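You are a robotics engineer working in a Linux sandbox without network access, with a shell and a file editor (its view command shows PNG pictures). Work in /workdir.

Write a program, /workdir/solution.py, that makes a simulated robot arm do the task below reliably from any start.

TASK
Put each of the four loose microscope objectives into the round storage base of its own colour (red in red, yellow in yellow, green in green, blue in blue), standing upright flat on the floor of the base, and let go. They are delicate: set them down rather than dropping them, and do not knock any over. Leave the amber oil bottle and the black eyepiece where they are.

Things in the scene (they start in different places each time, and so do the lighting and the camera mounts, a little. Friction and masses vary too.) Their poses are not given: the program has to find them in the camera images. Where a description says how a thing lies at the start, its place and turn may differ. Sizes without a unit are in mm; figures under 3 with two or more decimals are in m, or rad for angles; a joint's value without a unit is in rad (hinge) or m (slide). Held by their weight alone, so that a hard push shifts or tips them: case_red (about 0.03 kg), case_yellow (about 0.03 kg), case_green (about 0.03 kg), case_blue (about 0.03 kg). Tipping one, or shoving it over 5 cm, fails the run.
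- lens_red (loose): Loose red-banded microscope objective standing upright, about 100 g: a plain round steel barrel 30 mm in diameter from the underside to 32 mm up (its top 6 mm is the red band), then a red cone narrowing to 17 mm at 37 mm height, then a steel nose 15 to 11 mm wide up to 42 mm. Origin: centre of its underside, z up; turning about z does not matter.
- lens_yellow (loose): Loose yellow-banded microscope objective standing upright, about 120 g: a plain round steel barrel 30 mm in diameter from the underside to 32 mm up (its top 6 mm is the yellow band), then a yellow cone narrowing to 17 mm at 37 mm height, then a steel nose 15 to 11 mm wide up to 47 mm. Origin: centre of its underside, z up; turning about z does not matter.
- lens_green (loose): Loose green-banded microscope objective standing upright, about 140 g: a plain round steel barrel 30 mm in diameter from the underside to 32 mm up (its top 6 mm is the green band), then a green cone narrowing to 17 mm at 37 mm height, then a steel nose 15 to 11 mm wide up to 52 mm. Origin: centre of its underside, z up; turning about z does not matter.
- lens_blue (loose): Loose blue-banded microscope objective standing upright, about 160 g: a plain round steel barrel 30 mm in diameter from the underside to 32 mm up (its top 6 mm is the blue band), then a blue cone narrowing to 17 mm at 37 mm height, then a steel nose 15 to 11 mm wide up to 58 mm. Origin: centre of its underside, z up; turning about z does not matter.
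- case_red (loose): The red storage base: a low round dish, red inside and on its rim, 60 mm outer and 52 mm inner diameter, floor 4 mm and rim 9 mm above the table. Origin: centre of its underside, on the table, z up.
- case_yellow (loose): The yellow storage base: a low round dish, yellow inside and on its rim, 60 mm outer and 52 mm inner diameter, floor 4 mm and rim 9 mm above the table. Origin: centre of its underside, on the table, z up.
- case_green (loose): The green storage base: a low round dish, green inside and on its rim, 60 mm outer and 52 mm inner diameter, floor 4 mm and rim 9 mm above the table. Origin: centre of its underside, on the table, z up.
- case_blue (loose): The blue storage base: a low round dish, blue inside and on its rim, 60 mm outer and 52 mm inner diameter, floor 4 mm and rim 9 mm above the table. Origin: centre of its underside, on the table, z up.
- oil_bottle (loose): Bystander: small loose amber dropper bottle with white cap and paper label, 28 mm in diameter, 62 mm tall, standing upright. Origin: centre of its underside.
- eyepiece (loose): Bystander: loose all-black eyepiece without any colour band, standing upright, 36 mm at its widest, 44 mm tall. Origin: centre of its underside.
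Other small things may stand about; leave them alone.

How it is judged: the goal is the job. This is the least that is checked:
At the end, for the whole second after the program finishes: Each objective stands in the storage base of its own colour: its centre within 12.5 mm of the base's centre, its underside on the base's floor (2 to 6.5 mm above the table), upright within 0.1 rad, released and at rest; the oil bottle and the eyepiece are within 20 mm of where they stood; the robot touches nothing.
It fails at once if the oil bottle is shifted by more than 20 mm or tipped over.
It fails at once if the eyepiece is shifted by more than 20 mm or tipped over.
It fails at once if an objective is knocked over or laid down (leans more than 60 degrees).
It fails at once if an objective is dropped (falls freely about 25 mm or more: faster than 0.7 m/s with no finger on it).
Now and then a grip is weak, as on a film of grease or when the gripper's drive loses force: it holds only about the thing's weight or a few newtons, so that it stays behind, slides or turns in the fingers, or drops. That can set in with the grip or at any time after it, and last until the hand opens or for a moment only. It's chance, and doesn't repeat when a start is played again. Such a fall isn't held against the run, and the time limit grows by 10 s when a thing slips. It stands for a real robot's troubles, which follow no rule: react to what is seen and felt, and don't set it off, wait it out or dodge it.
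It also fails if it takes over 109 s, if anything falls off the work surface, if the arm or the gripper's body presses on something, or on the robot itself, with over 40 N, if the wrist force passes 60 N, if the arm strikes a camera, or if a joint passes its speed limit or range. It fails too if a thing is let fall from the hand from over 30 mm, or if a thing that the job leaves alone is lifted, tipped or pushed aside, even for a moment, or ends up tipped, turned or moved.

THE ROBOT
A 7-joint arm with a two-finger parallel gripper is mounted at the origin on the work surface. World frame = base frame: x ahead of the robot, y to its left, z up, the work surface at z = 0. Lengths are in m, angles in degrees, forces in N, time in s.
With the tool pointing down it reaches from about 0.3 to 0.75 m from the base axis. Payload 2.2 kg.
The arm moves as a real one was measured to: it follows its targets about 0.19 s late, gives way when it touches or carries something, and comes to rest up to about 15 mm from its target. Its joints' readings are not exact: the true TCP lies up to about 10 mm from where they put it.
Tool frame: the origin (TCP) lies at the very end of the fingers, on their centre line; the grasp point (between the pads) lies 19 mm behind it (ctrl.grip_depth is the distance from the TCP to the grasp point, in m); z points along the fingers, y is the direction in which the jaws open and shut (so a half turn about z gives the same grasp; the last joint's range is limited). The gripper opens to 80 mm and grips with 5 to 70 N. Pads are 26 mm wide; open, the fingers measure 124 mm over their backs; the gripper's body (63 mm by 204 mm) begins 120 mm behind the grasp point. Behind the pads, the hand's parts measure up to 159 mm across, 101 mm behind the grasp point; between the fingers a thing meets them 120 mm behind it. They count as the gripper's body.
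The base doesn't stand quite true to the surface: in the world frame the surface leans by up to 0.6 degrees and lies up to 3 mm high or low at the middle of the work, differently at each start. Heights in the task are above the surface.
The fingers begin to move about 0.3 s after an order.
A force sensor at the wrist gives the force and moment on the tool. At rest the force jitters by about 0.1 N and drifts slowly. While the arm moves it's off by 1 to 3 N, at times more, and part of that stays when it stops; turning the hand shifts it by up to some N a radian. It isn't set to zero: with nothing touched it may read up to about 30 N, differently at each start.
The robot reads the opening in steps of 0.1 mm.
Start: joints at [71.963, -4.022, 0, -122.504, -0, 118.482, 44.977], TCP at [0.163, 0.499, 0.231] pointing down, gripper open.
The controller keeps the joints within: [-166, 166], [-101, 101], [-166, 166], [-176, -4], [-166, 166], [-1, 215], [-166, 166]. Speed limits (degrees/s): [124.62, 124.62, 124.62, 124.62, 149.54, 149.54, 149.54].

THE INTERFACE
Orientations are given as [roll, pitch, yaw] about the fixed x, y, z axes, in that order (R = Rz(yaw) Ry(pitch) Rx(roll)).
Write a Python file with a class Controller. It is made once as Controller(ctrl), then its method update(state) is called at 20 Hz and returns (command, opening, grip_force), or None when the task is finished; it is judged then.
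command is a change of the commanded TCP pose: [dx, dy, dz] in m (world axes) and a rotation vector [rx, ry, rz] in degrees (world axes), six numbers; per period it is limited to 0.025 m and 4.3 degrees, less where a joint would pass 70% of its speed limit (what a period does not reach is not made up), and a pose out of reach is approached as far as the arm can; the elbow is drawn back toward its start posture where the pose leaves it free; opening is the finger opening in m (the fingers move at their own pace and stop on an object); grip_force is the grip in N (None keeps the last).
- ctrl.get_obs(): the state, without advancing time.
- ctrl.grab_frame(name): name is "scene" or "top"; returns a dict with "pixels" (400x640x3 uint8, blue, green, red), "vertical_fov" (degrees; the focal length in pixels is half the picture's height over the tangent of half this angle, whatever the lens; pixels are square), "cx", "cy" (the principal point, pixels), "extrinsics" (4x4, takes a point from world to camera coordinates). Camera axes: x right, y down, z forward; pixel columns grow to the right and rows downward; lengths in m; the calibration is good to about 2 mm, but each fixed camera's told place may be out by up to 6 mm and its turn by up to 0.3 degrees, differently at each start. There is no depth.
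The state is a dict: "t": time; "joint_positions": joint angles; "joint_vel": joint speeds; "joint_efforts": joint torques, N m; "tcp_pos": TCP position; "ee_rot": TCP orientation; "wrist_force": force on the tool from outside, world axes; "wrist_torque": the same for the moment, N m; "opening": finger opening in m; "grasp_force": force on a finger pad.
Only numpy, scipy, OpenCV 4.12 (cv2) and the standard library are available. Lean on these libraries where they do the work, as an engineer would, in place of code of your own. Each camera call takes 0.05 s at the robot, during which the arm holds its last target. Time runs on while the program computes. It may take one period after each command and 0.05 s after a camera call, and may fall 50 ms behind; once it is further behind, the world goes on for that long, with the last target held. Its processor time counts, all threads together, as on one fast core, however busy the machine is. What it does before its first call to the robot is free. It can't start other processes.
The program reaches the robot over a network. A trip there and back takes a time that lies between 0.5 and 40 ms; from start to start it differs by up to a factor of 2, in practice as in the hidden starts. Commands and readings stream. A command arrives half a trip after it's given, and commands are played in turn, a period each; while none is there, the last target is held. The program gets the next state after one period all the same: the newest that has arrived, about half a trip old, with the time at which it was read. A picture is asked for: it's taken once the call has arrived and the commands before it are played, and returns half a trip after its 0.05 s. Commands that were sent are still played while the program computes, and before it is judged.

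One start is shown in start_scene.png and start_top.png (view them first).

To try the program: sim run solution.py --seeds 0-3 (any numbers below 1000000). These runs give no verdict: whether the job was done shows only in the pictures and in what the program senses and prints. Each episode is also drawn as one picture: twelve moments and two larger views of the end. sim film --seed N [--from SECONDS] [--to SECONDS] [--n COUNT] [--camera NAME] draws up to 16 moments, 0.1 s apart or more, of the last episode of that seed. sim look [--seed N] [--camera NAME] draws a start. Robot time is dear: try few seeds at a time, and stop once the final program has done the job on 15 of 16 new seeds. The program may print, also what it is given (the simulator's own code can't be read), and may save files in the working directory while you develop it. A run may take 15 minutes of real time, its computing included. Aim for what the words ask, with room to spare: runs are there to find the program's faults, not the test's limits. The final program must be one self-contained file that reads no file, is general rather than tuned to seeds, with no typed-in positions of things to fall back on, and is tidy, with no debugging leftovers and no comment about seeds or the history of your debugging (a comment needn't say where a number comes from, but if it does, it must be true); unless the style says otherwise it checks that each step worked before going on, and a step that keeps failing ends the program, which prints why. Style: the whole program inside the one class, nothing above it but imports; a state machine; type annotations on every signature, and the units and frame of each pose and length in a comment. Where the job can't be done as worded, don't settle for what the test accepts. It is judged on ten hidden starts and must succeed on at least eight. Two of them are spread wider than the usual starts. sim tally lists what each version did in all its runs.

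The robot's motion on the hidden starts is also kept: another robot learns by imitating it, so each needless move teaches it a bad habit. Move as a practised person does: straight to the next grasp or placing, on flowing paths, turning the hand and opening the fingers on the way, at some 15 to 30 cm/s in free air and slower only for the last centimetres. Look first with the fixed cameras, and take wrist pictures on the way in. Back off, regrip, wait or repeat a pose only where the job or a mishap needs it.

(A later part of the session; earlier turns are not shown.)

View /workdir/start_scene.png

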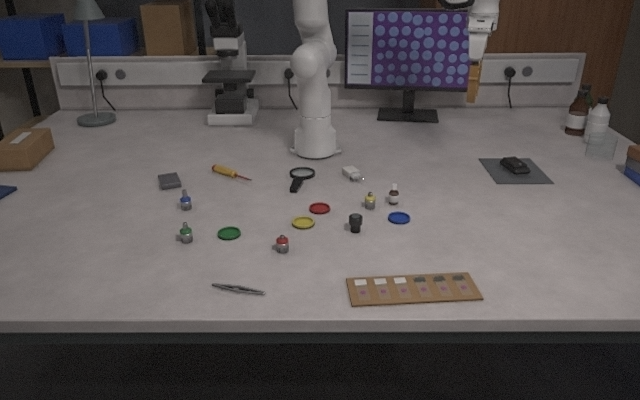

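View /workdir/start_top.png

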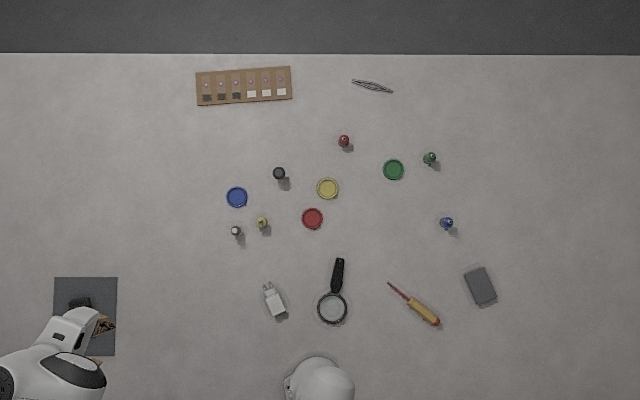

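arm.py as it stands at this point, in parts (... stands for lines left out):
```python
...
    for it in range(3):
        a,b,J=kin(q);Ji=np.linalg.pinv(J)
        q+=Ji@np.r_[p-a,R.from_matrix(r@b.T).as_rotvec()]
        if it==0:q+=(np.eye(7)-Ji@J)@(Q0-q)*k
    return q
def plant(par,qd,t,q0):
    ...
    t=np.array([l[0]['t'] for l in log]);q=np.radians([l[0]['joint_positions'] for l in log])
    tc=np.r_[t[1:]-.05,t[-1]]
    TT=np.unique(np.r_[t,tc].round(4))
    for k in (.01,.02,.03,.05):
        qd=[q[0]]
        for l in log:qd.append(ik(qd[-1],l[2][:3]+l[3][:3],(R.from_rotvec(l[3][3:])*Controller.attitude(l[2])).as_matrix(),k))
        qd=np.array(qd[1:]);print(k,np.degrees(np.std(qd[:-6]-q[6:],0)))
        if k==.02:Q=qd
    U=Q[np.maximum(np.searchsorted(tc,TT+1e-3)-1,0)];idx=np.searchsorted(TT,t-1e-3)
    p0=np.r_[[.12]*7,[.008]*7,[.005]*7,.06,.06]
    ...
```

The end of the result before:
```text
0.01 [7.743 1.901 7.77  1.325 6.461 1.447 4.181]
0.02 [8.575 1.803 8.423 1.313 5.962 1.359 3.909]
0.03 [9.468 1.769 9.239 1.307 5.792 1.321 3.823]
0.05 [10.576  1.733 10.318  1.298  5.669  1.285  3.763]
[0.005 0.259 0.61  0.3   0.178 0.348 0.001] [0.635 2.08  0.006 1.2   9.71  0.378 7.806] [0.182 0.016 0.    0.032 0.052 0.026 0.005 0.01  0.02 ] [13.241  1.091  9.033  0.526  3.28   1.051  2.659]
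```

```bash
cd /workdir; python3 - <<'E'
import re
s=open('arm.py').read()
s=s.replace("if it==0:q+=(np.eye(7)-Ji@J)@(Q0-q)*k","if it==0:q+=(np.eye(7)-Ji@J)[:,2]*(0-q[2])*k")
s=s.replace("for k in (.01,.02,.03,.05):","best=9\n    for k in (.03,.05,.06,.08,.1,.15):").replace("if k==.02:Q=qd","if np.std(qd[:-6,2]-q[6:,2])<best:Q=qd;best=np.std(qd[:-6,2]-q[6:,2])")
open('arm.py','w').write(s)
E
python3 arm.py
```

```text
0.03 [1.291 1.219 1.7   1.226 1.528 1.06  1.229]
0.05 [1.299 1.174 1.385 1.215 0.946 1.036 0.853]
0.06 [1.971 1.164 2.026 1.212 1.098 1.031 0.871]
0.08 [3.08  1.153 3.169 1.208 1.508 1.027 1.018]
0.1 [3.88  1.147 4.013 1.206 1.819 1.024 1.16 ]
0.15 [5.087 1.139 5.294 1.203 2.234 1.021 1.373]
[0.204 0.238 0.095 0.269 0.093 0.155 0.184] [0.617 0.767 0.735 0.774 1.579 1.451 1.287] [0.    0.028 0.024 0.02  0.046 0.025 0.018 0.067 0.012] [1.029 0.605 1.235 0.491 0.328 0.473 0.366]
```

```bash
cd /workdir; cat > f1.py <<'E'
from arm import *
import cv2
from solution import Controller
for r in (.4,.45,.5,.6,.65):
  for b in (-.6,.5):
   for dy in (90,-90):
    q=Q0.copy();a=np.array([.163,.499,.231,np.radians(72),0]);lo=q*0+9;hi=-lo;vm=0
    g=np.array([r*np.cos(b),r*np.sin(b),.013,b+np.radians(dy),0])
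    for k,(e,n) in enumerate(((g,80),(g+[0,0,0,0,.785],25),(g+[0,0,0,0,-.785],45),(g,25))):
        for u in np.linspace(0,1,n):
            p=a+(e-a)*u;q2=ik(q,p[:3],Controller.attitude(p).as_matrix(),.04)
            if k:lo=np.minimum(lo,q2);hi=np.maximum(hi,q2);vm=max(vm,np.abs(q2-q).max()*20)
            q=q2
        a=e
    print(r,b,dy,np.degrees(lo).round(),np.degrees(hi).round(),np.degrees(vm).round())
d=pickle.load(open('runs/26279_5317.pkl','rb'))
P=[p for p in d['pics'] if 35<p[2]['t']<37]
cv2.imwrite('pics/z.png',np.vstack([cv2.resize(P[0][1]['pixels'][130:230,280:440],None,fx=8,fy=8,interpolation=2),cv2.resize(P[1][1]['pixels'][180:260,200:360],None,fx=8,fy=8,interpolation=2)]))
E
python3 f1.py
```

View /workdir/pics/z.png

```text
0.4 -0.6 90 [ -43.    1.  -39. -156.  -44.  119. -112.] [  10.   18.   -6. -139.   54.  157.   16.] 108.0
0.4 -0.6 -90 [ -45.    1.  -16. -156.  -50.  119.   68.] [ -12.   18.    2. -139.   53.  157.  200.] 108.0
0.4 0.5 90 [  14.    1.  -14. -156.  -49.  120. -111.] [  57.   17.   -2. -140.   52.  157.   19.] 108.0
0.4 0.5 -90 [  14.    1.  -10. -156.  -51.  120.   69.] [  49.   17.    4. -140.   52.  157.  201.] 108.0
0.45 -0.6 90 [ -50.    7.  -38. -147.  -38.  119. -108.] [  18.   25.   -5. -131.   52.  154.    9.] 92.0
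0.45 -0.6 -90 [ -49.    7.  -17. -147.  -47.  119.   72.] [  -3.   22.   -2. -131.   52.  154.  194.] 94.0
0.45 0.5 90 [   6.    7.  -14. -147.  -46.  121. -106.] [  61.   22.    2. -131.   50.  154.   14.] 93.0
0.45 0.5 -90 [  10.    7.  -10. -147.  -48.  120.   73.] [  57.   22.   -0. -131.   51.  154.  195.] 94.0
0.5 -0.6 90 [ -53.   14.  -38. -138.  -31.  119. -103.] [  20.   32.   -1. -122.   50.  151.    1.] 76.0
0.5 -0.6 -90 [ -50.   13.  -19. -138.  -42.  118.   77.] [   3.   28.   -2. -122.   51.  151.  188.] 79.0
0.5 0.5 90 [   1.   13.  -16. -138.  -43.  121. -100.] [  63.   28.    8. -123.   46.  151.    9.] 78.0
0.5 0.5 -90 [   8.   13.  -16. -138.  -43.  119.   78.] [  63.   28.    0. -123.   49.  151.  189.] 79.0
0.6 -0.6 90 [ -58.   26.  -35. -116.  -23.  117.  -92.] [  14.   45.    7. -102.   44.  142.  -10.] 53.0
0.6 -0.6 -90 [ -51.   26.  -26. -116.  -30.  114.   86.] [   6.   42.   -1. -102.   48.  143.  175.] 56.0
0.6 0.5 90 [  -3.   26.  -18. -116.  -36.  120.  -89.] [  62.   40.   16. -103.   38.  143.   -2.] 55.0
0.6 0.5 -90 [   7.   26.  -23. -116.  -33.  116.   88.] [  67.   41.    4. -102.   45.  143.  176.] 56.0
0.65 -0.6 90 [ -59.   33.  -33. -104.  -20.  114.  -86.] [  9.  52.  10. -90.  40. 137. -14.] 45.0
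0.65 -0.6 -90 [ -51.   33.  -27. -104.  -26.  111.   91.] [  4.  50.   0. -89.  46. 137. 169.] 47.0
0.65 0.5 90 [  -2.   33.  -18. -104.  -33.  117.  -83.] [ 60.  48.  18. -91.  34. 137.  -7.] 47.0
0.65 0.5 -90 [   7.   33.  -25. -104.  -28.  113.   93.] [ 65.  49.   6. -90.  43. 137. 170.] 47.0
```

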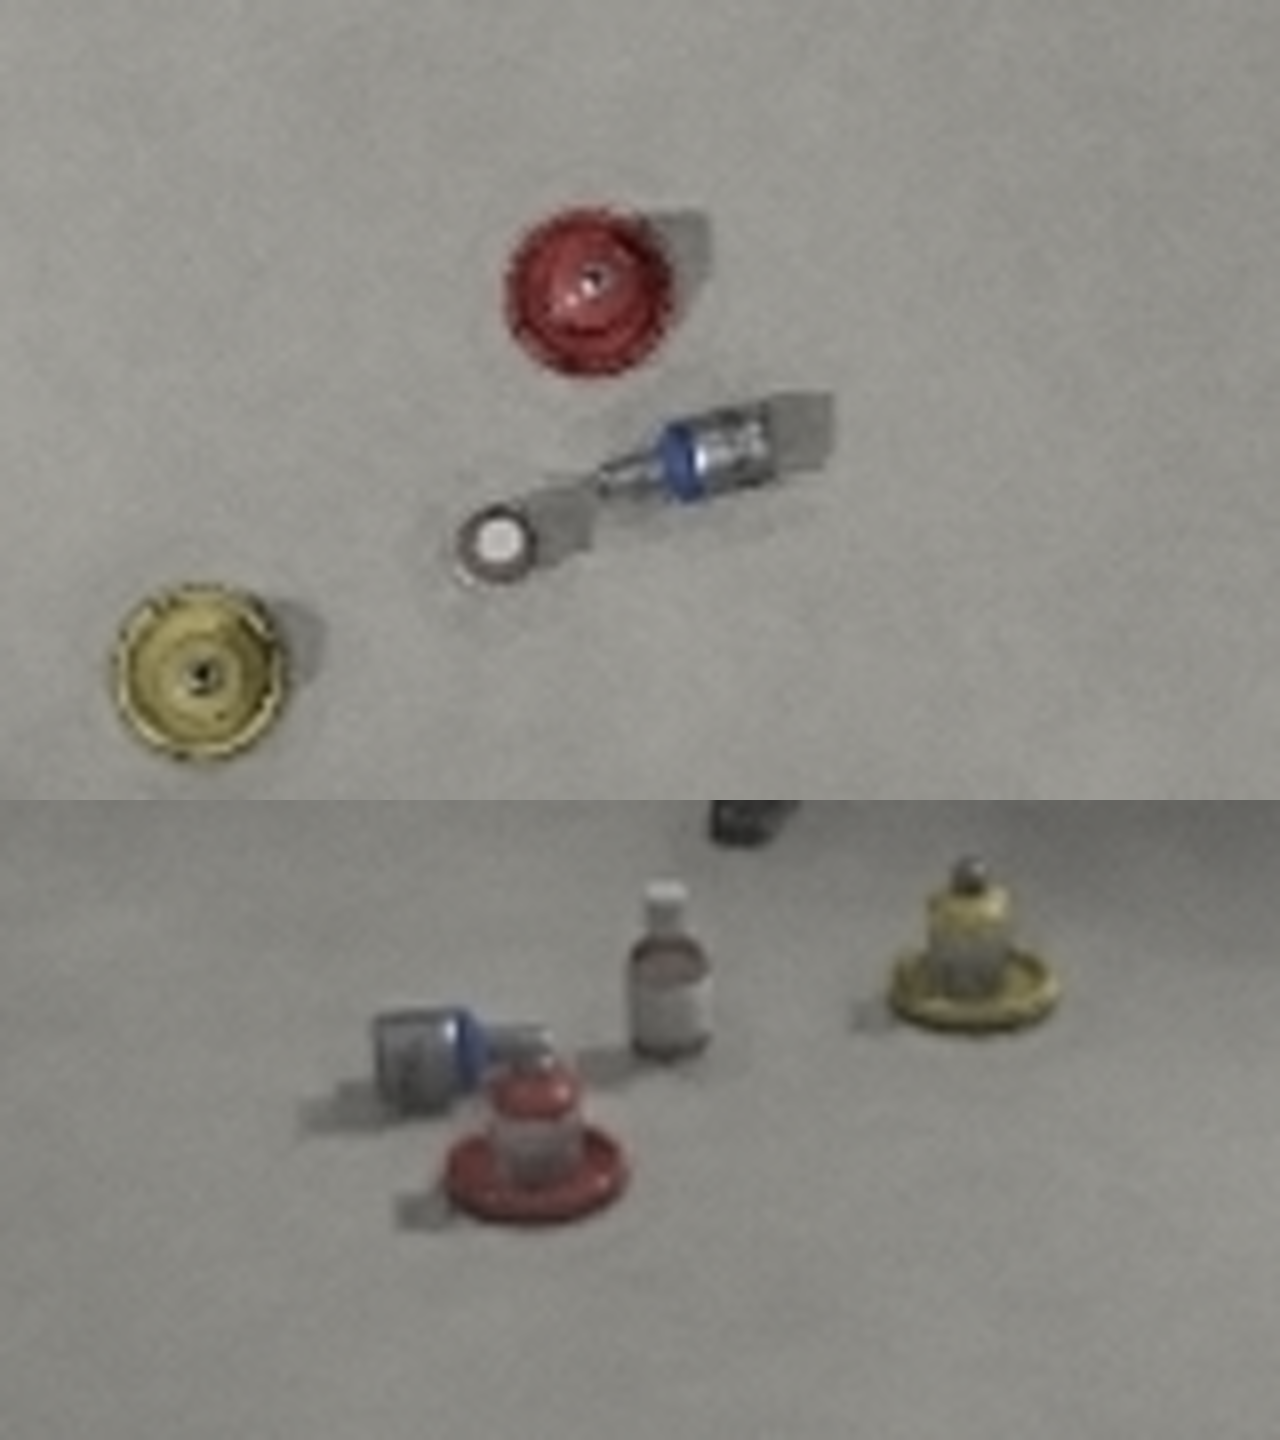

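```bash
cd /workdir; cp solution.py v1.py; python3 - <<'E'
s=open('solution.py').read()
head='''import itertools
from typing import Any, Callable, Optional

import cv2
import numpy as np
from scipy.spatial.distance import cdist
from scipy.spatial.transform import Rotation


class Controller:
    """Stands four microscope objectives ("lenses") in the storage bases ("dishes") of their colours.

    The fixed cameras find the things. A Kalman filter fits the errors of the cameras, the joint
    readings and the table to them, to the fingers (seen from the front) and to the wrist's round
    cap (seen from above).

    Each state_* method is a state and returns the next one, or None to end. A lens goes through
    reach, straddle, grip, carry, set_down, release and check. One that slips is put down and taken
    anew. One that has fallen over is laid on a clear spot, gripped aslant and swung upright.

    Lengths are in m, angles in rad, forces in N and times in s unless noted. Points and x, y are in
    the world frame; heights are above the table. A pose is [x, y, z, yaw, tilt] of the TCP as the
    joints read it (world frame); tilt is about the jaw axis, 0 being straight down.
    """

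    PERIOD = 0.05
    MAX_TRIES = 5  # approaches to one lens

    # The things. Rings are (radius, height over the thing's underside) in m and bound a round part.
    HUES = {"red": 358.0, "yellow": 48.0, "green": 133.0, "blue": 226.0}  # degrees
    COLOURED_RINGS = {"dish": ((0.028, 0.009), (0.028, 0.005)),
                      "lens": ((0.015, 0.026), (0.015, 0.032), (0.0085, 0.037))}
    BARREL_RINGS = ((0.015, 0.0), (0.015, 0.026))
    LENS_HEIGHTS = {"red": 0.042, "yellow": 0.047, "green": 0.052, "blue": 0.058}  # m
    LENS_RADIUS = 0.015  # m
    DISH_FLOOR = 0.004  # m, height
    # Obstacles as upright cylinders, (radius, height) in m.
    DISH_POST = (0.030, 0.009)
    TALL_POST = (0.018, 0.050)

    # The robot. Links are modified DH rows: (a in m, d in m, twist in degrees).
    LINKS = ((0, 0.333, 0), (0, 0, -90), (0, 0.316, 90), (0.0825, 0, 90),
             (-0.0825, 0.384, -90), (0, 0, 90), (0.088, 0, 90))
    # A finger's wedge in the tool frame: (distance behind the tip, thickness) in m.
    FINGER = np.array([[0.0, 0.0015], [0.02, 0.012], [0.04, 0.0205], [0.06, 0.0275],
                       [0.075, 0.032], [0.115, 0.038]])
    PAD_WIDTH = 0.026  # m
    CAP_RADIUS = 0.0325  # m
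    CAP_BEHIND = 0.385  # m from the TCP, along the tool's -z
    LAG_STAGES, LAG = 4, 0.25  # the arm follows like this many first-order lags, of this many s in all
    EXTRA_LAG = np.array([0.0, 0.06, 0.0, 0.06, 0.0, 0.07, 0.0])  # s, by joint
    DEAD_BAND = np.radians([0.3, 0.35, 0.3, 0.28, 1.0, 0.76, 0.95])  # how far friction holds each joint back
    TRIM_LIMIT = np.array([0.02] * 3 + [0.06] * 3)  # m and rad

    # Heights of the finger tips in m: gripping a standing lens, a lying one, a lying one aslant; travelling.
    GRIP_HEIGHT, LYING_HEIGHT, SLANT_HEIGHT = 0.009, 0.006, 0.013
    LOW_HEIGHT, HIGH_HEIGHT = 0.042, 0.095
    OPEN, RELEASE = 0.056, 0.043  # m, finger openings
    GRIP_FORCE = 25.0
    SPEED, CREEP, ACCELERATION = 0.28, 0.02, 0.7  # m/s, m/s, m/s^2
    YAW_SPEED, TILT_SPEED = 1.1, 0.6  # rad/s

    # Layout of the filter's vector. A camera has a shift (m) and a turn (rad) in its own frame, a zoom
    # and a distortion; the table has a level (m) and two slopes; each thing's x, y (m) follow.
    CAMERA = {"top": slice(0, 8), "scene": slice(8, 16)}
    JOINTS = slice(16, 23)
    TABLE = slice(23, 26)

    def __init__(self, ctrl: Any) -> None:
        self.ctrl = ctrl
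        self.state: Optional[Callable] = self.state_start
        self.obs: dict = {}
        self.entered = 0.0  # when the present state began

        self.things = list(itertools.product(self.COLOURED_RINGS, self.HUES))
        camera = [0.0035] * 3 + [0.003] * 3 + [0.002, 0.005]
        spread = camera * 2 + [0.004] * 7 + [0.002, 0.006, 0.006] + [0.05] * 2 * len(self.things)
        self.x = np.zeros(len(spread))
        self.cov = np.diag(np.square(spread))
        self.frames: dict = {}  # the latest pictures with the arm out of the way
        self.backdrop = np.zeros(0)  # where the scene camera saw bare table in them
        self.bystanders = np.zeros((0, 2))  # x, y in m

        self.placed: set = set()
        self.tries = dict.fromkeys(self.HUES, 0)
        self.colour = ""  # the lens in work
        self.heading: Optional[float] = None  # where its nose points (about world z), if it is lying
        self.site = "lens"  # where the hand is bound: "dish", or "lens" for the lens's spot on the table
        self.hold = np.zeros(3)  # m, the TCP from the held lens's foot, in world axes turned by the yaw
        self.width = 0.0  # m, the opening when the grip was made
        self.slipped = False
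        self.released = ("lens", "", False)  # site and colour of the last lens let go, and if it felt right
        self.forces: list = []  # vertical wrist forces on the present trip

        self.pose = np.zeros(5)  # where the hand should be now
        self.home = np.zeros(5)  # the start pose, which is out of the cameras' way
        self.moves: list = []  # overlapping smooth changes of the pose
        self.lagged = np.zeros((self.LAG_STAGES, 5))  # last row: the pose an ideal arm has reached
        self.sense = np.zeros(7)  # which way each joint last moved, -1 to 1
        self.trim = np.zeros(6)  # integrated tracking error: m and rotation vector, world axes
        self.sent = (np.zeros(3), Rotation.identity())  # commanded TCP position (m) and orientation, world frame
        self.last_time = 0.0
        self.opening = self.OPEN

    def update(self, state: dict) -> Optional[tuple]:
        """Runs the present state, then returns one period's command."""
        self.obs = state
        self.forces.append(state["wrist_force"][2])
        following = self.state()
        if following != self.state:
            self.state, self.entered = following, self.obs["t"]
        if self.state is None:
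            return None
        return self.steer(), self.opening, self.GRIP_FORCE

    # ------------------------------------------------------------------ states

    def state_start(self) -> Optional[Callable]:
        """Takes over the arm's pose and finds everything."""
        if not self.frames:
            self.home = np.array([*self.obs["tcp_pos"], np.radians(self.obs["ee_rot"][2]), 0.0])
            self.pose, self.lagged[:] = self.home.copy(), self.home
            self.sent = (self.obs["tcp_pos"].copy(), self.hand(self.obs))
        views = self.photograph()
        missing = self.find_things(views, self.things)
        if missing:
            return self.state_start if self.elapsed() < 2.0 else self.give_up(f"cannot see {missing}")
        self.bystanders = self.find_bystanders(views["top"])
        return self.set_off()

    def state_reach(self) -> Optional[Callable]:
        """Travels to above the lens and corrects the aim there."""
        if self.bumped(12.0):
            return self.give_up("the hand ran into something")
        if len(self.moves) > 1:
            return self.state_reach
        self.look_if_unsure()
        self.aim(self.goal(self.pick_height()))
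        return self.state_straddle

    def state_straddle(self) -> Optional[Callable]:
        """Brings the open fingers round the lens."""
        miss = self.obs["tcp_pos"] - self.pose[:3]
        if self.bumped(5.0):
            self.halt()
            if self.pose[2] > self.goal(self.pick_height() + 0.006)[2]:
                return self.step_back("the fingers touched something on the way down")
        elif self.moves or np.linalg.norm(miss[:2]) > 0.003 or abs(miss[2]) > 0.004:
            return self.state_straddle if self.elapsed() < 6.0 else self.step_back("the hand did not get there")
        self.opening = 0.0
        return self.state_grip

    def state_grip(self) -> Optional[Callable]:
        """Looks at the hand while the fingers close, and sets off once they grip the barrel."""
        if self.elapsed() < 0.1:
            self.look()
        on_barrel = abs(self.obs["opening"] - 2 * self.LENS_RADIUS) < 0.005
        if on_barrel and self.obs["grasp_force"] > 0.9 * self.GRIP_FORCE:
            return self.lift()
        if self.elapsed() < 1.5:
            return self.state_grip
        print(f"{self.colour}: the fingers have no firm grip on the barrel")
        return self.let_go(felt_right=False)

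    def state_carry(self) -> Optional[Callable]:
        """Carries the lens to above its site and corrects the aim there."""
        if self.obs["opening"] < 0.006 or self.is_slipping():
            return self.handle_slip()
        if self.bumped(12.0):
            return self.give_up("the lens ran into something")
        if len(self.moves) > 1:
            return self.state_carry
        if not self.slipped:
            self.look_if_unsure()
        margin = 0.025 if self.slipped else 0.005  # m above the seat, where the creep begins
        self.aim(self.seat(margin))
        left = max(move["duration"] - move["time"] for move in self.moves)
        self.add_move([0, 0, -margin - 0.018, 0, 0], max(left - 0.1, 0.0), self.CREEP)
        return self.state_set_down

    def state_set_down(self) -> Optional[Callable]:
        """Lowers the lens, creeping at the end, until it is borne from below."""
        if self.obs["opening"] < 0.006 or self.is_slipping():
            return self.handle_slip()
        above = self.obs["tcp_pos"][2] - self.seat(0.0)[2]
        if self.bumped(3.0 if above < 0.006 or self.slipped else 6.0):
            return self.let_go(felt_right=above < 0.0035 and not self.slipped)
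        if above < -0.005 or not self.moves:
            return self.let_go(felt_right=False)
        return self.state_set_down

    def state_release(self) -> Optional[Callable]:
        """Waits for the fingers to open, then takes a lying lens aslant or goes on."""
        if self.obs["opening"] < 2 * self.LENS_RADIUS + 0.005 or self.elapsed() < 0.35:
            return self.state_release if self.elapsed() < 2.0 else self.give_up("the fingers do not open")
        if self.heading is not None:
            return self.slant() if self.released[2] else self.step_back("the lying lens is not under control")
        if self.site == "dish":
            self.placed.add(self.colour)
        return self.state_check if self.set_off() else None

    def state_check(self) -> Optional[Callable]:
        """As the fingers rise clear, checks in the scene camera that the lens stands where it was left."""
        site, colour, felt_right = self.released
        xy = self.spot(site, colour)
        if self.moves and self.obs["tcp_pos"][2] < self.on_table(xy, 0.06, self.x)[2]:
            return self.state_check
        if not (felt_right and self.is_hidden(xy, colour)):
            view = self.flatten(self.ctrl.grab_frame("scene")["pixels"])
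            fit, seen, heading = self.fit_lens(colour, {"scene": view}, xy, 0.015)
            if fit < 0.2 or heading is not None or np.linalg.norm(seen - xy) > (0.012 if felt_right else 0.008):
                self.colour = colour
                return self.step_back("the lens is not seen standing where it should")
        return self.state_leave if len(self.placed) == len(self.HUES) else self.state_reach

    def state_leave(self) -> Optional[Callable]:
        """Ends once the hand has risen."""
        return self.state_leave if self.moves else None

    def state_search(self) -> Optional[Callable]:
        """After a mishap, moves out of the cameras' way and finds out how the lens has ended up."""
        if self.moves:
            return self.state_search
        views = self.photograph()
        self.placed.discard(self.colour)
        loose = [thing for thing in self.things if thing[1] not in self.placed and thing != ("lens", self.colour)]
        self.find_things(views, loose, within=0.04)
        if not self.find_stray(views):
            return self.state_search if self.elapsed() < 8.0 else self.give_up(f"cannot find the {self.colour} lens")
        if self.heading is None and np.linalg.norm(self.spot("lens", self.colour) - self.spot("dish", self.colour)) < 0.009:
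            self.placed.add(self.colour)
        return self.set_off() if len(self.placed) < len(self.HUES) else None

    # ------------------------------------------------------------- transitions

    def set_off(self) -> Optional[Callable]:
        """Starts for the next lens, or rises when none is left."""
        if len(self.placed) == len(self.HUES):
            self.add_move([0, 0, self.HIGH_HEIGHT, 0, 0])
            return self.state_leave
        if self.heading is None:
            self.colour = self.next_colour()
        self.tries[self.colour] += 1
        if self.tries[self.colour] > self.MAX_TRIES:
            return self.give_up(f"the {self.colour} lens is not placed after {self.MAX_TRIES} tries")
        xy = self.spot("lens", self.colour)
        yaws = None if self.heading is None else self.heading + np.pi * np.arange(-2, 3)
        yaw, _ = self.best_yaw(xy, self.pose[3], self.posts(self.colour, self.placed), self.OPEN, yaws)
        self.site, self.opening = "lens", self.OPEN
        self.travel(self.goal(self.pick_height()), yaw, self.HIGH_HEIGHT)
        return self.state_reach

    def lift(self) -> Callable:
        """Notes how the lens is held and starts for its dish, or for the next step in standing it up."""
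        lens, dish = self.spot("lens", self.colour), self.spot("dish", self.colour)
        posts = self.posts(self.colour, self.placed)
        self.width, self.slipped = self.obs["opening"], False
        offset = self.obs["tcp_pos"] - self.goal(self.support(lens))
        self.hold = Rotation.from_euler("z", -self.pose[3]).apply(offset) * [1, 0, 1]
        if self.heading is None:
            self.site = "dish"
            yaw, _ = self.best_yaw(dish, self.pose[3], posts, self.RELEASE)
            self.travel(self.seat(0.005), yaw, self.carry_height(lens, dish, posts))
        elif abs(self.pose[4]) < 0.1:
            xy = self.clear_spot(lens, 0.075, (0.48, 0.64))
            yaw = np.arctan2(xy[1], xy[0]) + np.pi / 2
            self.heading += yaw - self.pose[3]
            self.relocate("lens", self.colour, xy, 0.002)
            self.travel(self.seat(0.005), yaw, self.carry_height(lens, xy, posts))
        else:
            self.heading, self.hold = None, np.array([0.0, 0.0, self.LENS_RADIUS])
            self.travel(self.seat(0.005), self.pose[3], self.LOW_HEIGHT, -self.pose[4])
        return self.state_carry

    def slant(self) -> Callable:
        """Leans the open hand over the lying lens's nose, so that a quarter turn back will stand it up."""
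        tilt = np.copysign(np.pi / 4, np.cos(self.heading - self.pose[3]))
        self.add_move([*(self.goal(self.SLANT_HEIGHT) - self.pose[:3]), 0, 0])
        self.add_move([0, 0, 0, 0, tilt], 0.1)
        self.forces = []
        return self.state_straddle

    def handle_slip(self) -> Callable:
        """Makes for the nearest place where the lens can be put down, unless it is already gone."""
        if self.obs["opening"] < 0.006:
            return self.step_back("the lens has slipped out of the fingers")
        print(f"{self.colour}: the lens is slipping; putting it down")
        self.slipped, self.moves = True, []
        here = self.pose[:2]
        if np.linalg.norm(self.spot(self.site, self.colour) - here) > 0.08:
            self.site = "lens"
            if np.linalg.norm(self.spot("lens", self.colour) - here) > 0.02:
                self.relocate("lens", self.colour, self.clear_spot(here, 0.04, (0.35, 0.72)), 0.002)
        goal = self.seat(0.025)
        goal[2] = min(goal[2], self.pose[2])
        far = np.linalg.norm(goal[:2] - here) > 0.025
        self.travel(goal, self.pose[3], self.pose[2] + 0.015 * far, self.pose[4])
        return self.state_carry

    def let_go(self, felt_right: bool) -> Callable:
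        """Stops pressing and opens the fingers a little."""
        self.halt()
        self.opening = self.RELEASE
        self.released = (self.site, self.colour, felt_right)
        return self.state_release

    def step_back(self, why: str) -> Callable:
        """Takes the empty hand out of the cameras' way."""
        print(f"{self.colour}: {why}; looking again")
        self.halt()
        self.opening = self.OPEN
        self.travel(self.home[:3], self.home[3], self.HIGH_HEIGHT)
        return self.state_search

    def give_up(self, why: str) -> None:
        print(f"Stopping: {why}.")

    def elapsed(self) -> float:
        return self.obs["t"] - self.entered

    def is_slipping(self) -> bool:
        """Whether the grip has just begun to fail."""
        changed = abs(self.obs["opening"] - self.width) > 0.001 or self.obs["grasp_force"] < 0.7 * self.GRIP_FORCE
        return changed and not self.slipped

    def bumped(self, force: float) -> bool:
        """Whether something has pushed the hand up by this force for two readings."""
        return len(self.forces) > 6 and min(self.forces[-2:]) - np.median(self.forces[-50:]) > force

    # ---------------------------------------------------------------- planning

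    def posts(self, colour: str, placed: set) -> np.ndarray:
        """What is in the way of work on one lens: rows of x, y, radius, height in m."""
        others = [self.spot("dish" if c in placed else "lens", c) for c in self.HUES if c != colour]
        return np.array([[*xy, *self.TALL_POST] for xy in [*self.bystanders, *others]]
                        + [[*self.spot("dish", c), *self.DISH_POST] for c in self.HUES])

    def best_yaw(self, xy: np.ndarray, yaw_now: float, posts: np.ndarray, opening: float,
                 yaws: Optional[np.ndarray] = None) -> tuple:
        """The yaw for the fingers at xy that best trades clearance against turning, and its cost in m."""
        bearing = np.arctan2(xy[1], xy[0])
        yaws = yaw_now + np.radians(np.arange(-180, 181, 5)) if yaws is None else yaws
        yaws = yaws[np.abs(yaws - bearing - np.radians(10)) < np.radians(105)]  # the last joint's range
        posts = posts[np.linalg.norm(posts[:, :2] - xy, axis=1) > 0.02]
        dx, dy = (posts[:, :2] - xy).T
        cos, sin = np.cos(yaws)[:, None], np.sin(yaws)[:, None]
        back = opening / 2 + np.interp(posts[:, 3] - self.GRIP_HEIGHT, *self.FINGER.T)
        gaps = np.hypot(np.maximum(np.abs(dx * cos + dy * sin) - self.PAD_WIDTH / 2, 0),
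                        np.maximum(np.abs(dy * cos - dx * sin) - back, 0)) - posts[:, 2]
        cost = (0.05 * np.abs(yaws - yaw_now) + 0.03 * (yaws - bearing) ** 2
                + 1500 * np.maximum(0.02 - gaps.min(axis=1), 0) ** 2)
        return yaws[cost.argmin()], cost.min()

    def carry_height(self, start: np.ndarray, end: np.ndarray, posts: np.ndarray) -> float:
        """Low, unless something tall stands near the straight way from start to end (x, y in m)."""
        tall = posts[posts[:, 3] > self.DISH_POST[1], :2]
        return self.LOW_HEIGHT if cdist(np.linspace(start, end, 60), tall).min() > 0.06 else self.HIGH_HEIGHT

    def next_colour(self) -> str:
        """The first lens of the order that is shortest and roomiest."""
        def cheapest(xy: np.ndarray, placed: frozenset) -> tuple:
            options = []
            for colour in (c for c in self.HUES if c not in placed):
                lens, dish = self.spot("lens", colour), self.spot("dish", colour)
                if (colour, placed) not in known:
                    posts = self.posts(colour, placed)
                    yaw, pick = self.best_yaw(lens, 0.0, posts, self.OPEN)
                    _, put = self.best_yaw(dish, yaw, posts, self.RELEASE)
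                    rest, _ = cheapest(dish, placed | {colour})
                    known[colour, placed] = pick + put + 3 * self.carry_height(lens, dish, posts) + rest
                options.append((np.linalg.norm(lens - xy) + known[colour, placed], colour))
            return min(options, default=(0.0, ""))

        known: dict = {}
        return cheapest(self.pose[:2], frozenset(self.placed))[1]

    def clear_spot(self, near: np.ndarray, room: float, radii: tuple) -> np.ndarray:
        """The x, y closest to near, between two distances from the base, with this much room round it (m)."""
        radius, bearing = np.meshgrid(np.arange(*radii, 0.005), np.arange(-0.7, 0.7, 0.01))
        spots = np.c_[(radius * np.cos(bearing)).ravel(), (radius * np.sin(bearing)).ravel()]
        posts = self.posts(self.colour, self.placed)
        lack = np.maximum(room - (cdist(spots, posts[:, :2]) - posts[:, 2]).min(axis=1), 0)
        return spots[np.argmin(np.linalg.norm(spots - near, axis=1) + 100 * lack)]

    def dish_distance(self, xy: np.ndarray) -> float:
        """How far xy is from the nearest dish's centre, in m."""
        return min(np.linalg.norm(self.spot("dish", colour) - xy) for colour in self.HUES)

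    def support(self, xy: np.ndarray) -> float:
        """The height (m) of what bears a lens at xy."""
        return self.DISH_FLOOR if self.dish_distance(xy) < 0.04 else 0.0

    def pick_height(self) -> float:
        """The height (m) of the finger tips for gripping the lens in work, clear of any dish's rim."""
        xy = self.spot("lens", self.colour)
        if self.heading is None:
            return self.GRIP_HEIGHT + self.support(xy)
        return self.DISH_POST[1] + 0.002 if self.dish_distance(xy) < 0.065 else self.LYING_HEIGHT

    def goal(self, height: float) -> np.ndarray:
        """The TCP reading (x, y, z) that puts the finger tips at this height over the present site."""
        error = self.lever(self.obs["joint_positions"], self.obs["tcp_pos"]) @ self.x[self.JOINTS]
        return self.on_table(self.spot(self.site, self.colour), height, self.x) - error

    def seat(self, height: float) -> np.ndarray:
        """The TCP reading (x, y, z) that holds the lens this far above its seat at the present site."""
        support = self.support(self.spot(self.site, self.colour))
        return self.goal(support + height) + Rotation.from_euler("z", self.pose[3]).apply(self.hold)

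    # ------------------------------------------------------------------ motion

    def timing(self, change: np.ndarray, speed: float) -> tuple:
        """The duration of a change of pose at no more than this speed, and of each of its two ramps."""
        length = np.linalg.norm(change[:3])
        steady = max(length / speed, abs(change[3]) / self.YAW_SPEED, abs(change[4]) / self.TILT_SPEED, 0.15)
        ramp = max(length / steady / self.ACCELERATION, min(steady, 0.3) * change[3:].any(), 0.1)
        if ramp > steady:
            ramp = steady = np.sqrt(ramp * steady)
        return steady + ramp, ramp

    def add_move(self, change: Any, delay: float = 0.0, speed: float = SPEED) -> None:
        """Adds a smooth change of pose that starts after a delay, on top of those under way."""
        change = np.array(change, float)
        duration, ramp = self.timing(change, speed)
        self.moves.append({"change": change, "time": -delay, "done": 0.0, "duration": duration, "ramp": ramp})

    def travel(self, goal: np.ndarray, yaw: float, height: float, tilt: float = 0.0) -> None:
        """Starts an arc to the goal (x, y, z) that crosses at this height and is vertical at both ends."""
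        level = max(self.on_table(goal[:2], height, self.x)[2], min(goal[2], self.pose[2]))
        up = np.array([0, 0, max(level - self.pose[2], 0), 0, 0])
        down = np.array([0, 0, min(goal[2] - level, 0), 0, 0])
        across = np.array([*goal, yaw, tilt]) - self.pose - up - down
        start = 0.6 * self.timing(up, self.SPEED)[0] if up[2] > 0.005 else 0.0
        overlap = min(0.2, -3 * down[2])
        self.add_move(up)
        self.add_move(across, start)
        self.add_move(down, start + self.timing(across, self.SPEED)[0] - overlap, 0.45 * self.SPEED)
        self.forces = []

    def aim(self, goal: np.ndarray) -> None:
        """Bends the moves under way so that they end at the goal (x, y, z)."""
        end = self.pose + sum(move["change"] * (1 - move["done"]) for move in self.moves)
        self.add_move([*(goal - end[:3]), 0, 0])

    def halt(self) -> None:
        """Ends all moves and takes back the part of a descent that the arm has not made yet."""
        self.moves = []
        self.pose[2] = max(self.pose[2], self.obs["tcp_pos"][2])
        self.lagged[:, 2] = np.maximum(self.lagged[:, 2], self.obs["tcp_pos"][2])

    @staticmethod
    def hand(obs: dict) -> Rotation:
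        """The tool's orientation in the world frame."""
        return Rotation.from_euler("xyz", obs["ee_rot"], degrees=True)

    @staticmethod
    def attitude(pose: np.ndarray) -> Rotation:
        """A pose's orientation in the world frame."""
        return Rotation.from_euler("xyz", [np.pi, pose[4], pose[3]])

    def update_trim(self) -> None:
        """Integrates how far the arm is from an ideal lagging one, chiefly while it moves slowly."""
        step, self.last_time = min(self.obs["t"] - self.last_time, 0.5), self.obs["t"]
        for _ in range(round(step / 0.01)):
            self.lagged += (np.vstack([self.pose, self.lagged[:-1]]) - self.lagged) * 0.01 * self.LAG_STAGES / self.LAG
        ideal = self.lagged[-1]
        miss = np.r_[ideal[:3] - self.obs["tcp_pos"], (self.attitude(ideal) * self.hand(self.obs).inv()).as_rotvec()]
        behind = self.pose - ideal
        sideways = np.linalg.norm(behind[:2]) + 0.2 * np.linalg.norm(behind[3:])
        pace = np.array([sideways, sideways, abs(behind[2]) + sideways, sideways, sideways, sideways])
        if self.state != self.state_release:
            self.trim += 2.0 / (1 + (pace / 0.012) ** 2) * miss * min(step, 0.1)
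            self.trim = np.clip(self.trim, -self.TRIM_LIMIT, self.TRIM_LIMIT)

    def friction_lead(self, twist: np.ndarray) -> np.ndarray:
        """What to add to the command for the joints to keep up with a twist (m/s and rad/s, world axes)."""
        joints = self.obs["joint_positions"]
        jacobian = np.vstack([self.lever(joints, self.obs["tcp_pos"]), self.joint_axes(joints)[1].T])
        measured = np.radians(self.obs["joint_vel"])  # tells how the elbow is drifting
        rates = measured + np.linalg.pinv(jacobian) @ (twist - jacobian @ measured)
        self.sense += (np.sign(rates) - self.sense) * np.minimum(np.abs(rates) * self.PERIOD / 0.003, 0.5)
        return jacobian @ (self.DEAD_BAND * self.sense + self.EXTRA_LAG * rates)

    def steer(self) -> np.ndarray:
        """Advances the moves by a period; returns the command (m and degrees, world axes)."""
        self.update_trim()
        before = self.pose.copy()
        for move in self.moves:
            move["time"] += self.PERIOD
            steady = move["duration"] - move["ramp"]
            times = np.clip(move["time"], 0, move["duration"]) - np.array([0, move["ramp"], steady])
            done = np.maximum(times, 0) ** 2 @ [1, -1, -1] / (2 * move["ramp"] * steady)
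            self.pose += move["change"] * (done - move["done"])
            move["done"] = done
        self.moves = [move for move in self.moves if move["time"] < move["duration"]]

        spin = (self.attitude(self.pose) * self.attitude(before).inv()).as_rotvec()
        lead = self.trim + self.friction_lead(np.r_[self.pose[:3] - before[:3], spin] / self.PERIOD)
        position, attitude = self.sent
        shift = self.pose[:3] + lead[:3] - position
        turn = (Rotation.from_rotvec(lead[3:]) * self.attitude(self.pose) * attitude.inv()).as_rotvec(degrees=True)
        shift /= max(1.0, np.linalg.norm(shift) / 0.02)
        turn /= max(1.0, np.linalg.norm(turn) / 4.0)
        self.sent = (position + shift, Rotation.from_rotvec(turn, degrees=True) * attitude)
        return np.r_[shift, turn]

'''
geo=s[s.index("    # ------------------------------------------------- geometry"):s.index("    # --------------------------------------------------------- seeing the things")]
geo=geo.replace('''    def on_table(''','''    def relocate(self, kind: str, colour: str, xy: np.ndarray, doubt: float) -> None:
        """Forgets where a thing was and puts it at xy, give or take the doubt (m)."""
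        slot = self.slot(kind, colour)
        self.x[slot], self.cov[slot, :], self.cov[:, slot] = xy, 0, 0
        self.cov[slot, slot] = doubt ** 2 * np.eye(2)

    def on_table(''')
things='''    # --------------------------------------------------------- seeing the things

    @staticmethod
    def flatten(pixels: np.ndarray) -> np.ndarray:
        """A picture's hue (degrees), chroma and brightness, with the bare table made white in any light."""
        small = cv2.medianBlur(cv2.resize(pixels, None, fx=0.25, fy=0.25, interpolation=cv2.INTER_AREA), 15)
        table = cv2.resize(cv2.GaussianBlur(np.float32(small), (0, 0), 1), pixels.shape[1::-1])
        flat = cv2.GaussianBlur(np.float32(pixels) / np.maximum(table, 20), (0, 0), 0.7)
        hue, saturation, value = cv2.split(cv2.cvtColor(flat, cv2.COLOR_BGR2HSV))
        return cv2.merge([hue, saturation * value, cv2.cvtColor(flat, cv2.COLOR_BGR2GRAY)])

    def photograph(self) -> dict:
        """Takes the pictures with the arm out of the way; returns them flattened."""
        self.frames = {camera: self.ctrl.grab_frame(camera) for camera in self.CAMERA}
        views = {camera: self.flatten(frame["pixels"]) for camera, frame in self.frames.items()}
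        self.backdrop = cv2.erode(np.uint8((views["scene"][..., 2] > 0.7) & (views["scene"][..., 1] < 0.15)), None)
        return views

    def hue_match(self, view: np.ndarray, colour: str) -> tuple:
        """Each pixel's chroma if it has this colour (else 0), and how far off its hue is in degrees."""
        off = np.abs((view[..., 0] - self.HUES[colour] + 180) % 360 - 180)
        return view[..., 1] * (off < (22 if colour in ("red", "yellow") else 45)), off

    @staticmethod
    def edges(view: np.ndarray) -> np.ndarray:
        """The local contrast of a flattened picture."""
        return cv2.morphologyEx(view[..., 2], cv2.MORPH_GRADIENT, cv2.getStructuringElement(cv2.MORPH_CROSS, (3, 3)))

    @staticmethod
    def ring_points(rings: tuple) -> np.ndarray:
        """Points (m) on rings, in the frame of the upright thing they belong to."""
        angles = np.linspace(0, 2 * np.pi, 24, endpoint=False)
        return np.vstack([np.c_[r * np.cos(angles), r * np.sin(angles), np.full(24, h)] for r, h in rings])

    def blobs(self, view: np.ndarray, colour: str) -> list:
        """Small patches of a colour: their points (column, row), and how ill they match the colour."""
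        strength, off = self.hue_match(view, colour)
        _, labels, stats, _ = cv2.connectedComponentsWithStats(np.uint8(strength > 0.05))
        found = []
        for label, (left, top, width, height, area) in enumerate(stats):
            if area < 15 or max(width, height) > 45 or min(left, top) < 3:
                continue
            box = np.s_[top - 3:top + height + 3, left - 3:left + width + 3]
            own = labels[box] == label
            near = cv2.dilate(np.uint8(own), None, iterations=2) > 0
            patch = cv2.resize(strength[box] * near, None, fx=4, fy=4)
            rows, columns = np.nonzero(patch > 0.5 * np.percentile(strength[box][own], 80))
            doubt = np.median(off[box][own]) / 8 + 10 * view[box][near & ~own, 1].max(initial=0)
            found.append(((np.c_[columns, rows] + 0.5) / 4 - 0.5 + [left - 3, top - 3], doubt))
        return found

    @staticmethod
    def in_reach(xy: np.ndarray) -> bool:
        return xy[0] > 0.1 and 0.25 < np.hypot(*xy) < 0.82

    def misfit(self, camera: str, kind: str, blob: np.ndarray, xy: np.ndarray) -> tuple:
        """How far a blob's centre and size (pixels) are from those of a thing standing at xy."""
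        model = self.project(camera, self.on_table(xy, 0.0, self.x) + self.ring_points(self.COLOURED_RINGS[kind]), self.x)
        seen, due = (cv2.moments(cv2.convexHull(np.float32(points))) for points in (blob, model))
        shift = np.array([seen[m] / max(seen["m00"], 1e-6) - due[m] / due["m00"] for m in ("m10", "m01")])
        return shift, np.abs(np.ptp(blob, axis=0) - np.ptp(model, axis=0)).max()

    def sight(self, camera: str, kind: str, colour: str, shift: np.ndarray) -> None:
        """Takes in that a thing was seen this many pixels from where it was thought to be."""
        slot, height = self.slot(kind, colour), self.COLOURED_RINGS[kind][1][1]
        self.fuse(lambda x: self.project(camera, self.on_table(x[slot], height, x), x), shift, 0.09 * np.eye(2))

    def find_things(self, views: dict, things: list, within: float = np.inf) -> list:
        """Finds things from above, within a distance (m) of where they were, then from the front.

        Returns those it cannot see.
        """
        blobs = {(camera, colour): self.blobs(view, colour) for camera, view in views.items() for colour in self.HUES}
        missing = []
        for kind, colour in things:
            options = []
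            for blob, doubt in blobs["top", colour]:
                xy = self.back_project(blob.mean(axis=0), self.COLOURED_RINGS[kind][1][1])
                shift, size = self.misfit("top", kind, blob, xy)
                if self.in_reach(xy) and size < 3.0 and np.linalg.norm(xy - self.spot(kind, colour)) < within:
                    options.append((size + doubt, xy, shift))
            if not options:
                missing.append((kind, colour))
                continue
            _, xy, shift = min(options, key=lambda option: option[0])
            self.relocate(kind, colour, xy, 0.05)
            self.sight("top", kind, colour, shift)
            for blob, _ in blobs["scene", colour]:
                shift, size = self.misfit("scene", kind, blob, self.spot(kind, colour))
                if size < 1.5 and np.abs(shift).max() < 10:
                    self.sight("scene", kind, colour, shift)
        return missing

    def find_bystanders(self, view: np.ndarray) -> np.ndarray:
        """The x, y (m) of spots rich in edges from above that are neither lenses nor dishes."""
        grid = np.stack(np.meshgrid(np.arange(0.15, 0.85, 0.003), np.arange(-0.55, 0.55, 0.003)), axis=-1)
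        pixels = self.project("top", self.on_table(grid, 0.04, self.x), self.x)
        disc = cv2.getStructuringElement(cv2.MORPH_ELLIPSE, (13, 13))
        score = cv2.filter2D(cv2.remap(self.edges(view), np.float32(pixels), None, cv2.INTER_LINEAR), -1, disc / disc.sum())
        peaks = grid[(score > 0.11) & (score == cv2.dilate(score, disc))]
        return peaks[cdist(peaks, [self.spot(*thing) for thing in self.things]).min(axis=1) > 0.042]

    def is_hidden(self, xy: np.ndarray, colour: str) -> bool:
        """Whether something tall may stand between the scene camera and the lens at xy."""
        towards = np.linalg.inv(self.frames["scene"]["extrinsics"])[:2, 3] - xy
        posts = self.posts(colour, self.placed)
        line = np.linspace(xy, xy + 0.1 * towards / np.linalg.norm(towards), 20)
        return cdist(line, posts[posts[:, 3] > self.DISH_POST[1], :2]).min() < 0.03

    def draw(self, camera: str, parts: list, corner: np.ndarray, size: int) -> np.ndarray:
        """Paints convex parts (points, paint) far to near on a square of pixels, one channel for each paint."""
        eye = np.linalg.inv(self.frames[camera]["extrinsics"])[:3, 3]
        canvas = np.zeros((4 * size, 4 * size, 2), np.float32)
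        for points, paint in sorted(parts, key=lambda part: -np.linalg.norm(part[0].mean(axis=0) - eye)):
            pixels = (self.project(camera, points, self.x) - corner + 0.5) * 4 - 0.5
            cv2.fillConvexPoly(canvas, cv2.convexHull(np.int32(pixels.round())), paint)
        return cv2.resize(canvas, (size, size), interpolation=cv2.INTER_AREA)

    def evidence(self, camera: str, view: np.ndarray, colour: str, corner: np.ndarray, size: int) -> np.ndarray:
        """How much each pixel of a square speaks for a lens's coloured part, and for its steel."""
        patch = cv2.warpAffine(view, np.float32(np.c_[np.eye(2), -corner]), (size, size), flags=cv2.INTER_NEAREST)
        rim = self.ring_points(self.COLOURED_RINGS["dish"])
        dishes = [(self.on_table(self.spot("dish", c), 0.0, self.x) + rim, (1.0, float(c == colour))) for c in self.HUES]
        any_dish, own_dish = cv2.split(self.draw(camera, dishes, corner, size))
        own, tinted = (np.clip(chroma / 0.06 - 0.7, 0, 1) for chroma in (self.hue_match(patch, colour)[0], patch[..., 1]))
        texture = np.clip(self.edges(patch) / 0.15, 0, 1) - 0.4
        return cv2.merge([own * (1 - own_dish) - (1 - own), (1 - tinted) * np.maximum(any_dish, texture) - 0.5 * tinted])

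    def fit_lens(self, colour: str, views: dict, near: np.ndarray, reach: float) -> tuple:
        """Matches the lens, standing or lying, to the views within a reach (m) of near (x, y).

        Returns the quality of the best fit (up to 1), the x, y of the barrel's middle, and the
        heading of the nose or None if the lens stands.
        """
        steps = np.arange(-reach, reach, 0.001)
        grid = near + np.stack(np.meshgrid(steps, steps), axis=-1)
        height = self.support(near) + self.LENS_RADIUS
        middle = self.on_table(near, height, self.x)
        nose = ((0.0075, 0.037), (0.0055, self.LENS_HEIGHTS[colour]))
        parts = [(self.ring_points(rings) - [0, 0, self.LENS_RADIUS], paint) for rings, paint in
                 ((self.BARREL_RINGS, (0, 1)), (self.COLOURED_RINGS["lens"], (1, 0)), (nose, (0, 1)))]
        headings = [None, *np.radians(np.arange(-180, 180, 10 if len(views) > 1 else 30))]
        scores, areas = np.zeros((len(headings), *grid.shape[:2])), np.zeros(len(headings))
        for camera, view in views.items():
            centre = self.project(camera, middle, self.x)
            half = 22 + int(reach / 0.002)
            corner = centre.round() - half
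            evidence = cv2.split(self.evidence(camera, view, colour, corner, 2 * half + 1))
            pixels = np.float32(self.project(camera, self.on_table(grid, height, self.x), self.x) - corner)
            for index, heading in enumerate(headings):
                turn = Rotation.identity() if heading is None else Rotation.from_euler("yz", [np.pi / 2, heading])
                stencil = self.draw(camera, [(middle + turn.apply(p), paint) for p, paint in parts], centre - 20, 41)
                match = sum(cv2.filter2D(plane, -1, mask) for plane, mask in zip(evidence, cv2.split(stencil)))
                scores[index] += cv2.remap(match, pixels, None, cv2.INTER_CUBIC)
                areas[index] += stencil.sum()
        index, row, column = np.unravel_index(scores.argmax(), scores.shape)
        return scores.max() / areas[index], grid[row, column], headings[index]

    def find_stray(self, views: dict) -> bool:
        """Finds the lens in work wherever it has come to rest."""
        spots = [self.back_project(blob.mean(axis=0), 0.02) for blob, _ in self.blobs(views["top"], self.colour)]
        spots = [self.spot("dish", self.colour), *filter(self.in_reach, spots)]
        fit, xy, heading = max((self.fit_lens(self.colour, views, xy, 0.04) for xy in spots), key=lambda fit: fit[0])
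        if fit < 0.15:
            return False
        self.heading = heading
        self.relocate("lens", self.colour, xy, 0.002)
        return True

'''
hand=s[s.index("    # ----------------------------------------------------------- seeing the hand"):]
hand=hand.replace("def look_if_unsure(self, kind: str)","def look_if_unsure(self)").replace("self.slot(kind, self.colour)","self.slot(self.site, self.colour)").replace("against the lens or dish in work","against the present site")
open('solution.py','w').write(head+geo+things+hand)
E
cat > t2.py <<'E'
import pickle,glob,time,numpy as np,cv2
from solution import Controller
np.set_printoptions(linewidth=200,suppress=True,precision=1)
class Fake:
    def __init__(s,f,o):s.f,s.o=f,o
    def grab_frame(s,n):return s.f[n]
    def get_obs(s):return s.o
for p in sorted(glob.glob('data/cap*')):
    fr,s=pickle.load(open(p,'rb'));c=Controller(Fake({n:f[0] for n,f in fr.items()},s))
    t=time.time();c.update(s);t=time.time()-t;v=c.photograph();o=[]
    for col in c.HUES:
        xy=c.spot('lens',col);t1=time.time();f=c.fit_lens(col,{'scene':v['scene']},xy,.015);t1=time.time()-t1;c.colour=col;t2=time.time();ok=c.find_stray(v);t2=time.time()-t2
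        o.append(f"{f[0]:.2f}{'H' if c.is_hidden(xy,col) else ' '}{(f[1]-xy)*1000}{f[2] or ''} {ok}{(c.spot('lens',col)-xy)*1000}{c.heading or ''}")
    print(round(t,2),round(t1,3),round(t2,2),' | '.join(o))
d=pickle.load(open('runs/26279_5317.pkl','rb'))
c=Controller(Fake({p[0]:p[1] for p in d['pics'] if 35<p[2]['t']<37},None));c.x=d['x'].copy();v=c.photograph()
for col in c.HUES:
    c.colour=col;print(c.find_stray(v),(c.spot('lens',col)-c.spot('dish',col))*1000,c.heading and np.degrees(c.heading),c.fit_lens(col,v,c.spot('lens',col),.015)[0],c.fit_lens(col,{'scene':v['scene']},c.spot('lens',col),.015))
E
python3 t2.py
```

```text
0.16 0.016 0.33 0.49 [2. 0.] True[-0.7  1.3] | 0.43H[ 0. -1.] True[-0.2 -0.7] | 0.47 [-2. -1.] True[ 0.1 -0.1] | 0.42 [1. 0.] True[-0.8  0.4]
0.15 0.015 0.55 0.48 [-1.  0.] True[-1.7 -0.5] | 0.44 [ 0. -1.] True[-0.7  1.3] | 0.34 [-4. -1.] True[-1.4 -0.4] | 0.41 [2. 0.] True[-0.3  0.7]
0.14 0.014 0.43 0.47 [1. 0.] True[-1.1  0.6] | 0.32H[-3. -1.] True[-1.6 -0.1] | 0.37 [-3.  0.] True[-0.   0.5] | 0.43 [-1.  0.] True[-0.1 -0.5]
0.15 0.014 0.53 0.54H[ 4. -1.] True[ 0.4 -1.5] | 0.47 [4. 0.] True[0.2 1.4] | 0.44 [-2. -2.] True[-0.1 -0.3] | 0.40 [ 4. -1.] True[ 0.3 -1.6]
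0.15 0.015 0.87 0.42 [-6.  0.] True[-3.4 -0. ] | 0.45 [-1.  0.] True[-1. -0.] | 0.39 [-4. -1.] True[-0.5 -0.2] | 0.44 [1. 0.] True[-1.2  0.8]
0.15 0.015 0.44 0.49 [ 3. -1.] True[ 0.1 -1.3] | 0.47 [3. 0.] True[0.8 0.7] | 0.48 [-2.  0.] True[-1.1  1.3] | 0.45H[2. 0.] True[-0.2 -0.6]
0.16 0.015 0.54 0.49 [2. 1.] True[-0.  -0.1] | 0.47 [0. 0.] True[ 0.  -0.6] | 0.43 [-1. -1.] True[-0.1 -0.7] | 0.45 [4. 0.] True[0.  0.7]
0.16 0.016 0.34 0.48 [2. 0.] True[-1.1  0.2] | 0.45 [0. 0.] True[-0.1 -0.1] | 0.38 [-1. -1.] True[-0.8  0. ] | 0.44H[ 1. -1.] True[ 0.7 -1.3]
0.17 0.016 0.79 0.48 [2. 0.] True[1.4 1.5] | 0.45 [4. 0.] True[ 0.7 -0.1] | 0.50 [-3.  0.] True[-0.3 -0.1] | 0.46 [0. 0.] True[0.5 0.2]
0.16 0.016 0.46 0.24H[-9. -2.] True[-1.8  0.6] | 0.44 [1. 0.] True[ 0.6 -0.8] | 0.37 [-3.  1.] True[15.7 -1.2]2.9670597283903604 | 0.36 [3. 0.] True[ 0.7 -0.1]
0.16 0.015 0.45 0.44 [0. 0.] True[-1.6  0.4] | 0.45 [0. 0.] True[-1.9 -0. ] | 0.20 [-5.  0.] True[18.3 -2.2]2.9670597283903604 | 0.43 [0. 0.] True[ 0.8 -0.1]
0.14 0.015 0.33 0.46 [-1.  0.] True[-2.6 -0.2] | 0.45 [-1.  0.] True[-0.9 -1.4] | 0.33 [-2.  0.] True[-0.6 -0.2] | 0.42 [3. 0.] True[-0.7 -0.2]
0.16 0.015 0.68 0.45 [2. 1.] True[-1. -2.] | 0.43 [ 4. -1.] True[ 1.4 -1.4] | 0.50 [-2.  0.] True[-0.8  0.3] | 0.46 [2. 0.] True[-1.1  0.9]
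0.16 0.015 0.44 0.52 [0. 0.] True[-0.8 -1.1] | 0.48 [0. 2.] True[-0.9  0.8] | 0.42 [-1.  0.] True[-1.1 -0.1] | 0.41 [2. 3.] True[-0.4  2.1]
0.15 0.014 0.53 0.48 [2. 1.] True[0.2 1.5] | 0.40H[-6. -1.] True[-0.5  2.3] | 0.42 [-1.  0.] True[-0.   0.7] | 0.42 [4. 1.] True[0.6 1. ]
0.16 0.015 0.32 0.41H[0. 0.] True[-1.  -1.6] | 0.46 [ 2. -1.] True[1.2 1.7] | 0.42 [-3. -1.] True[-0.9 -0.7] | 0.42 [0. 1.] True[-0.9 -0.4]
0.15 0.016 0.57 0.42 [-1.  0.] True[-1.7 -0.5] | 0.44 [-1.  0.] True[-2.4  0. ] | 0.23 [14.  1.]-2.6179938779914944 True[16.9  0.2]-3.141592653589793 | 0.38 [-4. -1.] True[-0.8  0.7]
0.15 0.015 0.33 0.42 [-2.  0.] True[-0.8 -1.2] | 0.46 [-1.  0.] True[-1.   0.4] | 0.40 [-4. -2.] True[ 0.4 -1.2] | 0.43 [-3.  0.] True[-1.6 -0. ]
0.17 0.015 0.44 0.48 [ 3. -1.] True[-0.6 -0.9] | 0.43 [2. 0.] True[ 0.6 -1.5] | 0.33 [2. 0.] True[ 0.4 -0.4] | 0.41 [2. 0.] True[-1.3  0.5]
0.16 0.015 0.45 0.48 [ 5. -1.] True[ 0.5 -0.6] | 0.42H[ 3. -1.] True[ 0.8 -1.3] | 0.48 [-1.  0.] True[-2.3  0.6] | 0.45 [2. 0.] True[0.5 0.3]
True [-326.5 -111.6] 160.0 0.1575564911116415 (np.float64(0.19939666969806805), array([ 0.3, -0.2]), np.float64(-2.6179938779914944))
True [-337.9  610.7] -110.0 0.2222634885640718 (np.float64(0.24572710947017123), array([0.1, 0.6]), np.float64(2.0943951023931953))
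True [-8.8 -2.7] None 0.2241931788531769 (np.float64(0.5002162441885545), array([0.4, 0.2]), None)
True [ 151. -464.] 100.0 0.37374701707259467 (np.float64(0.37893705785312304), array([ 0.5, -0.2]), np.float64(1.5707963267948966))
```

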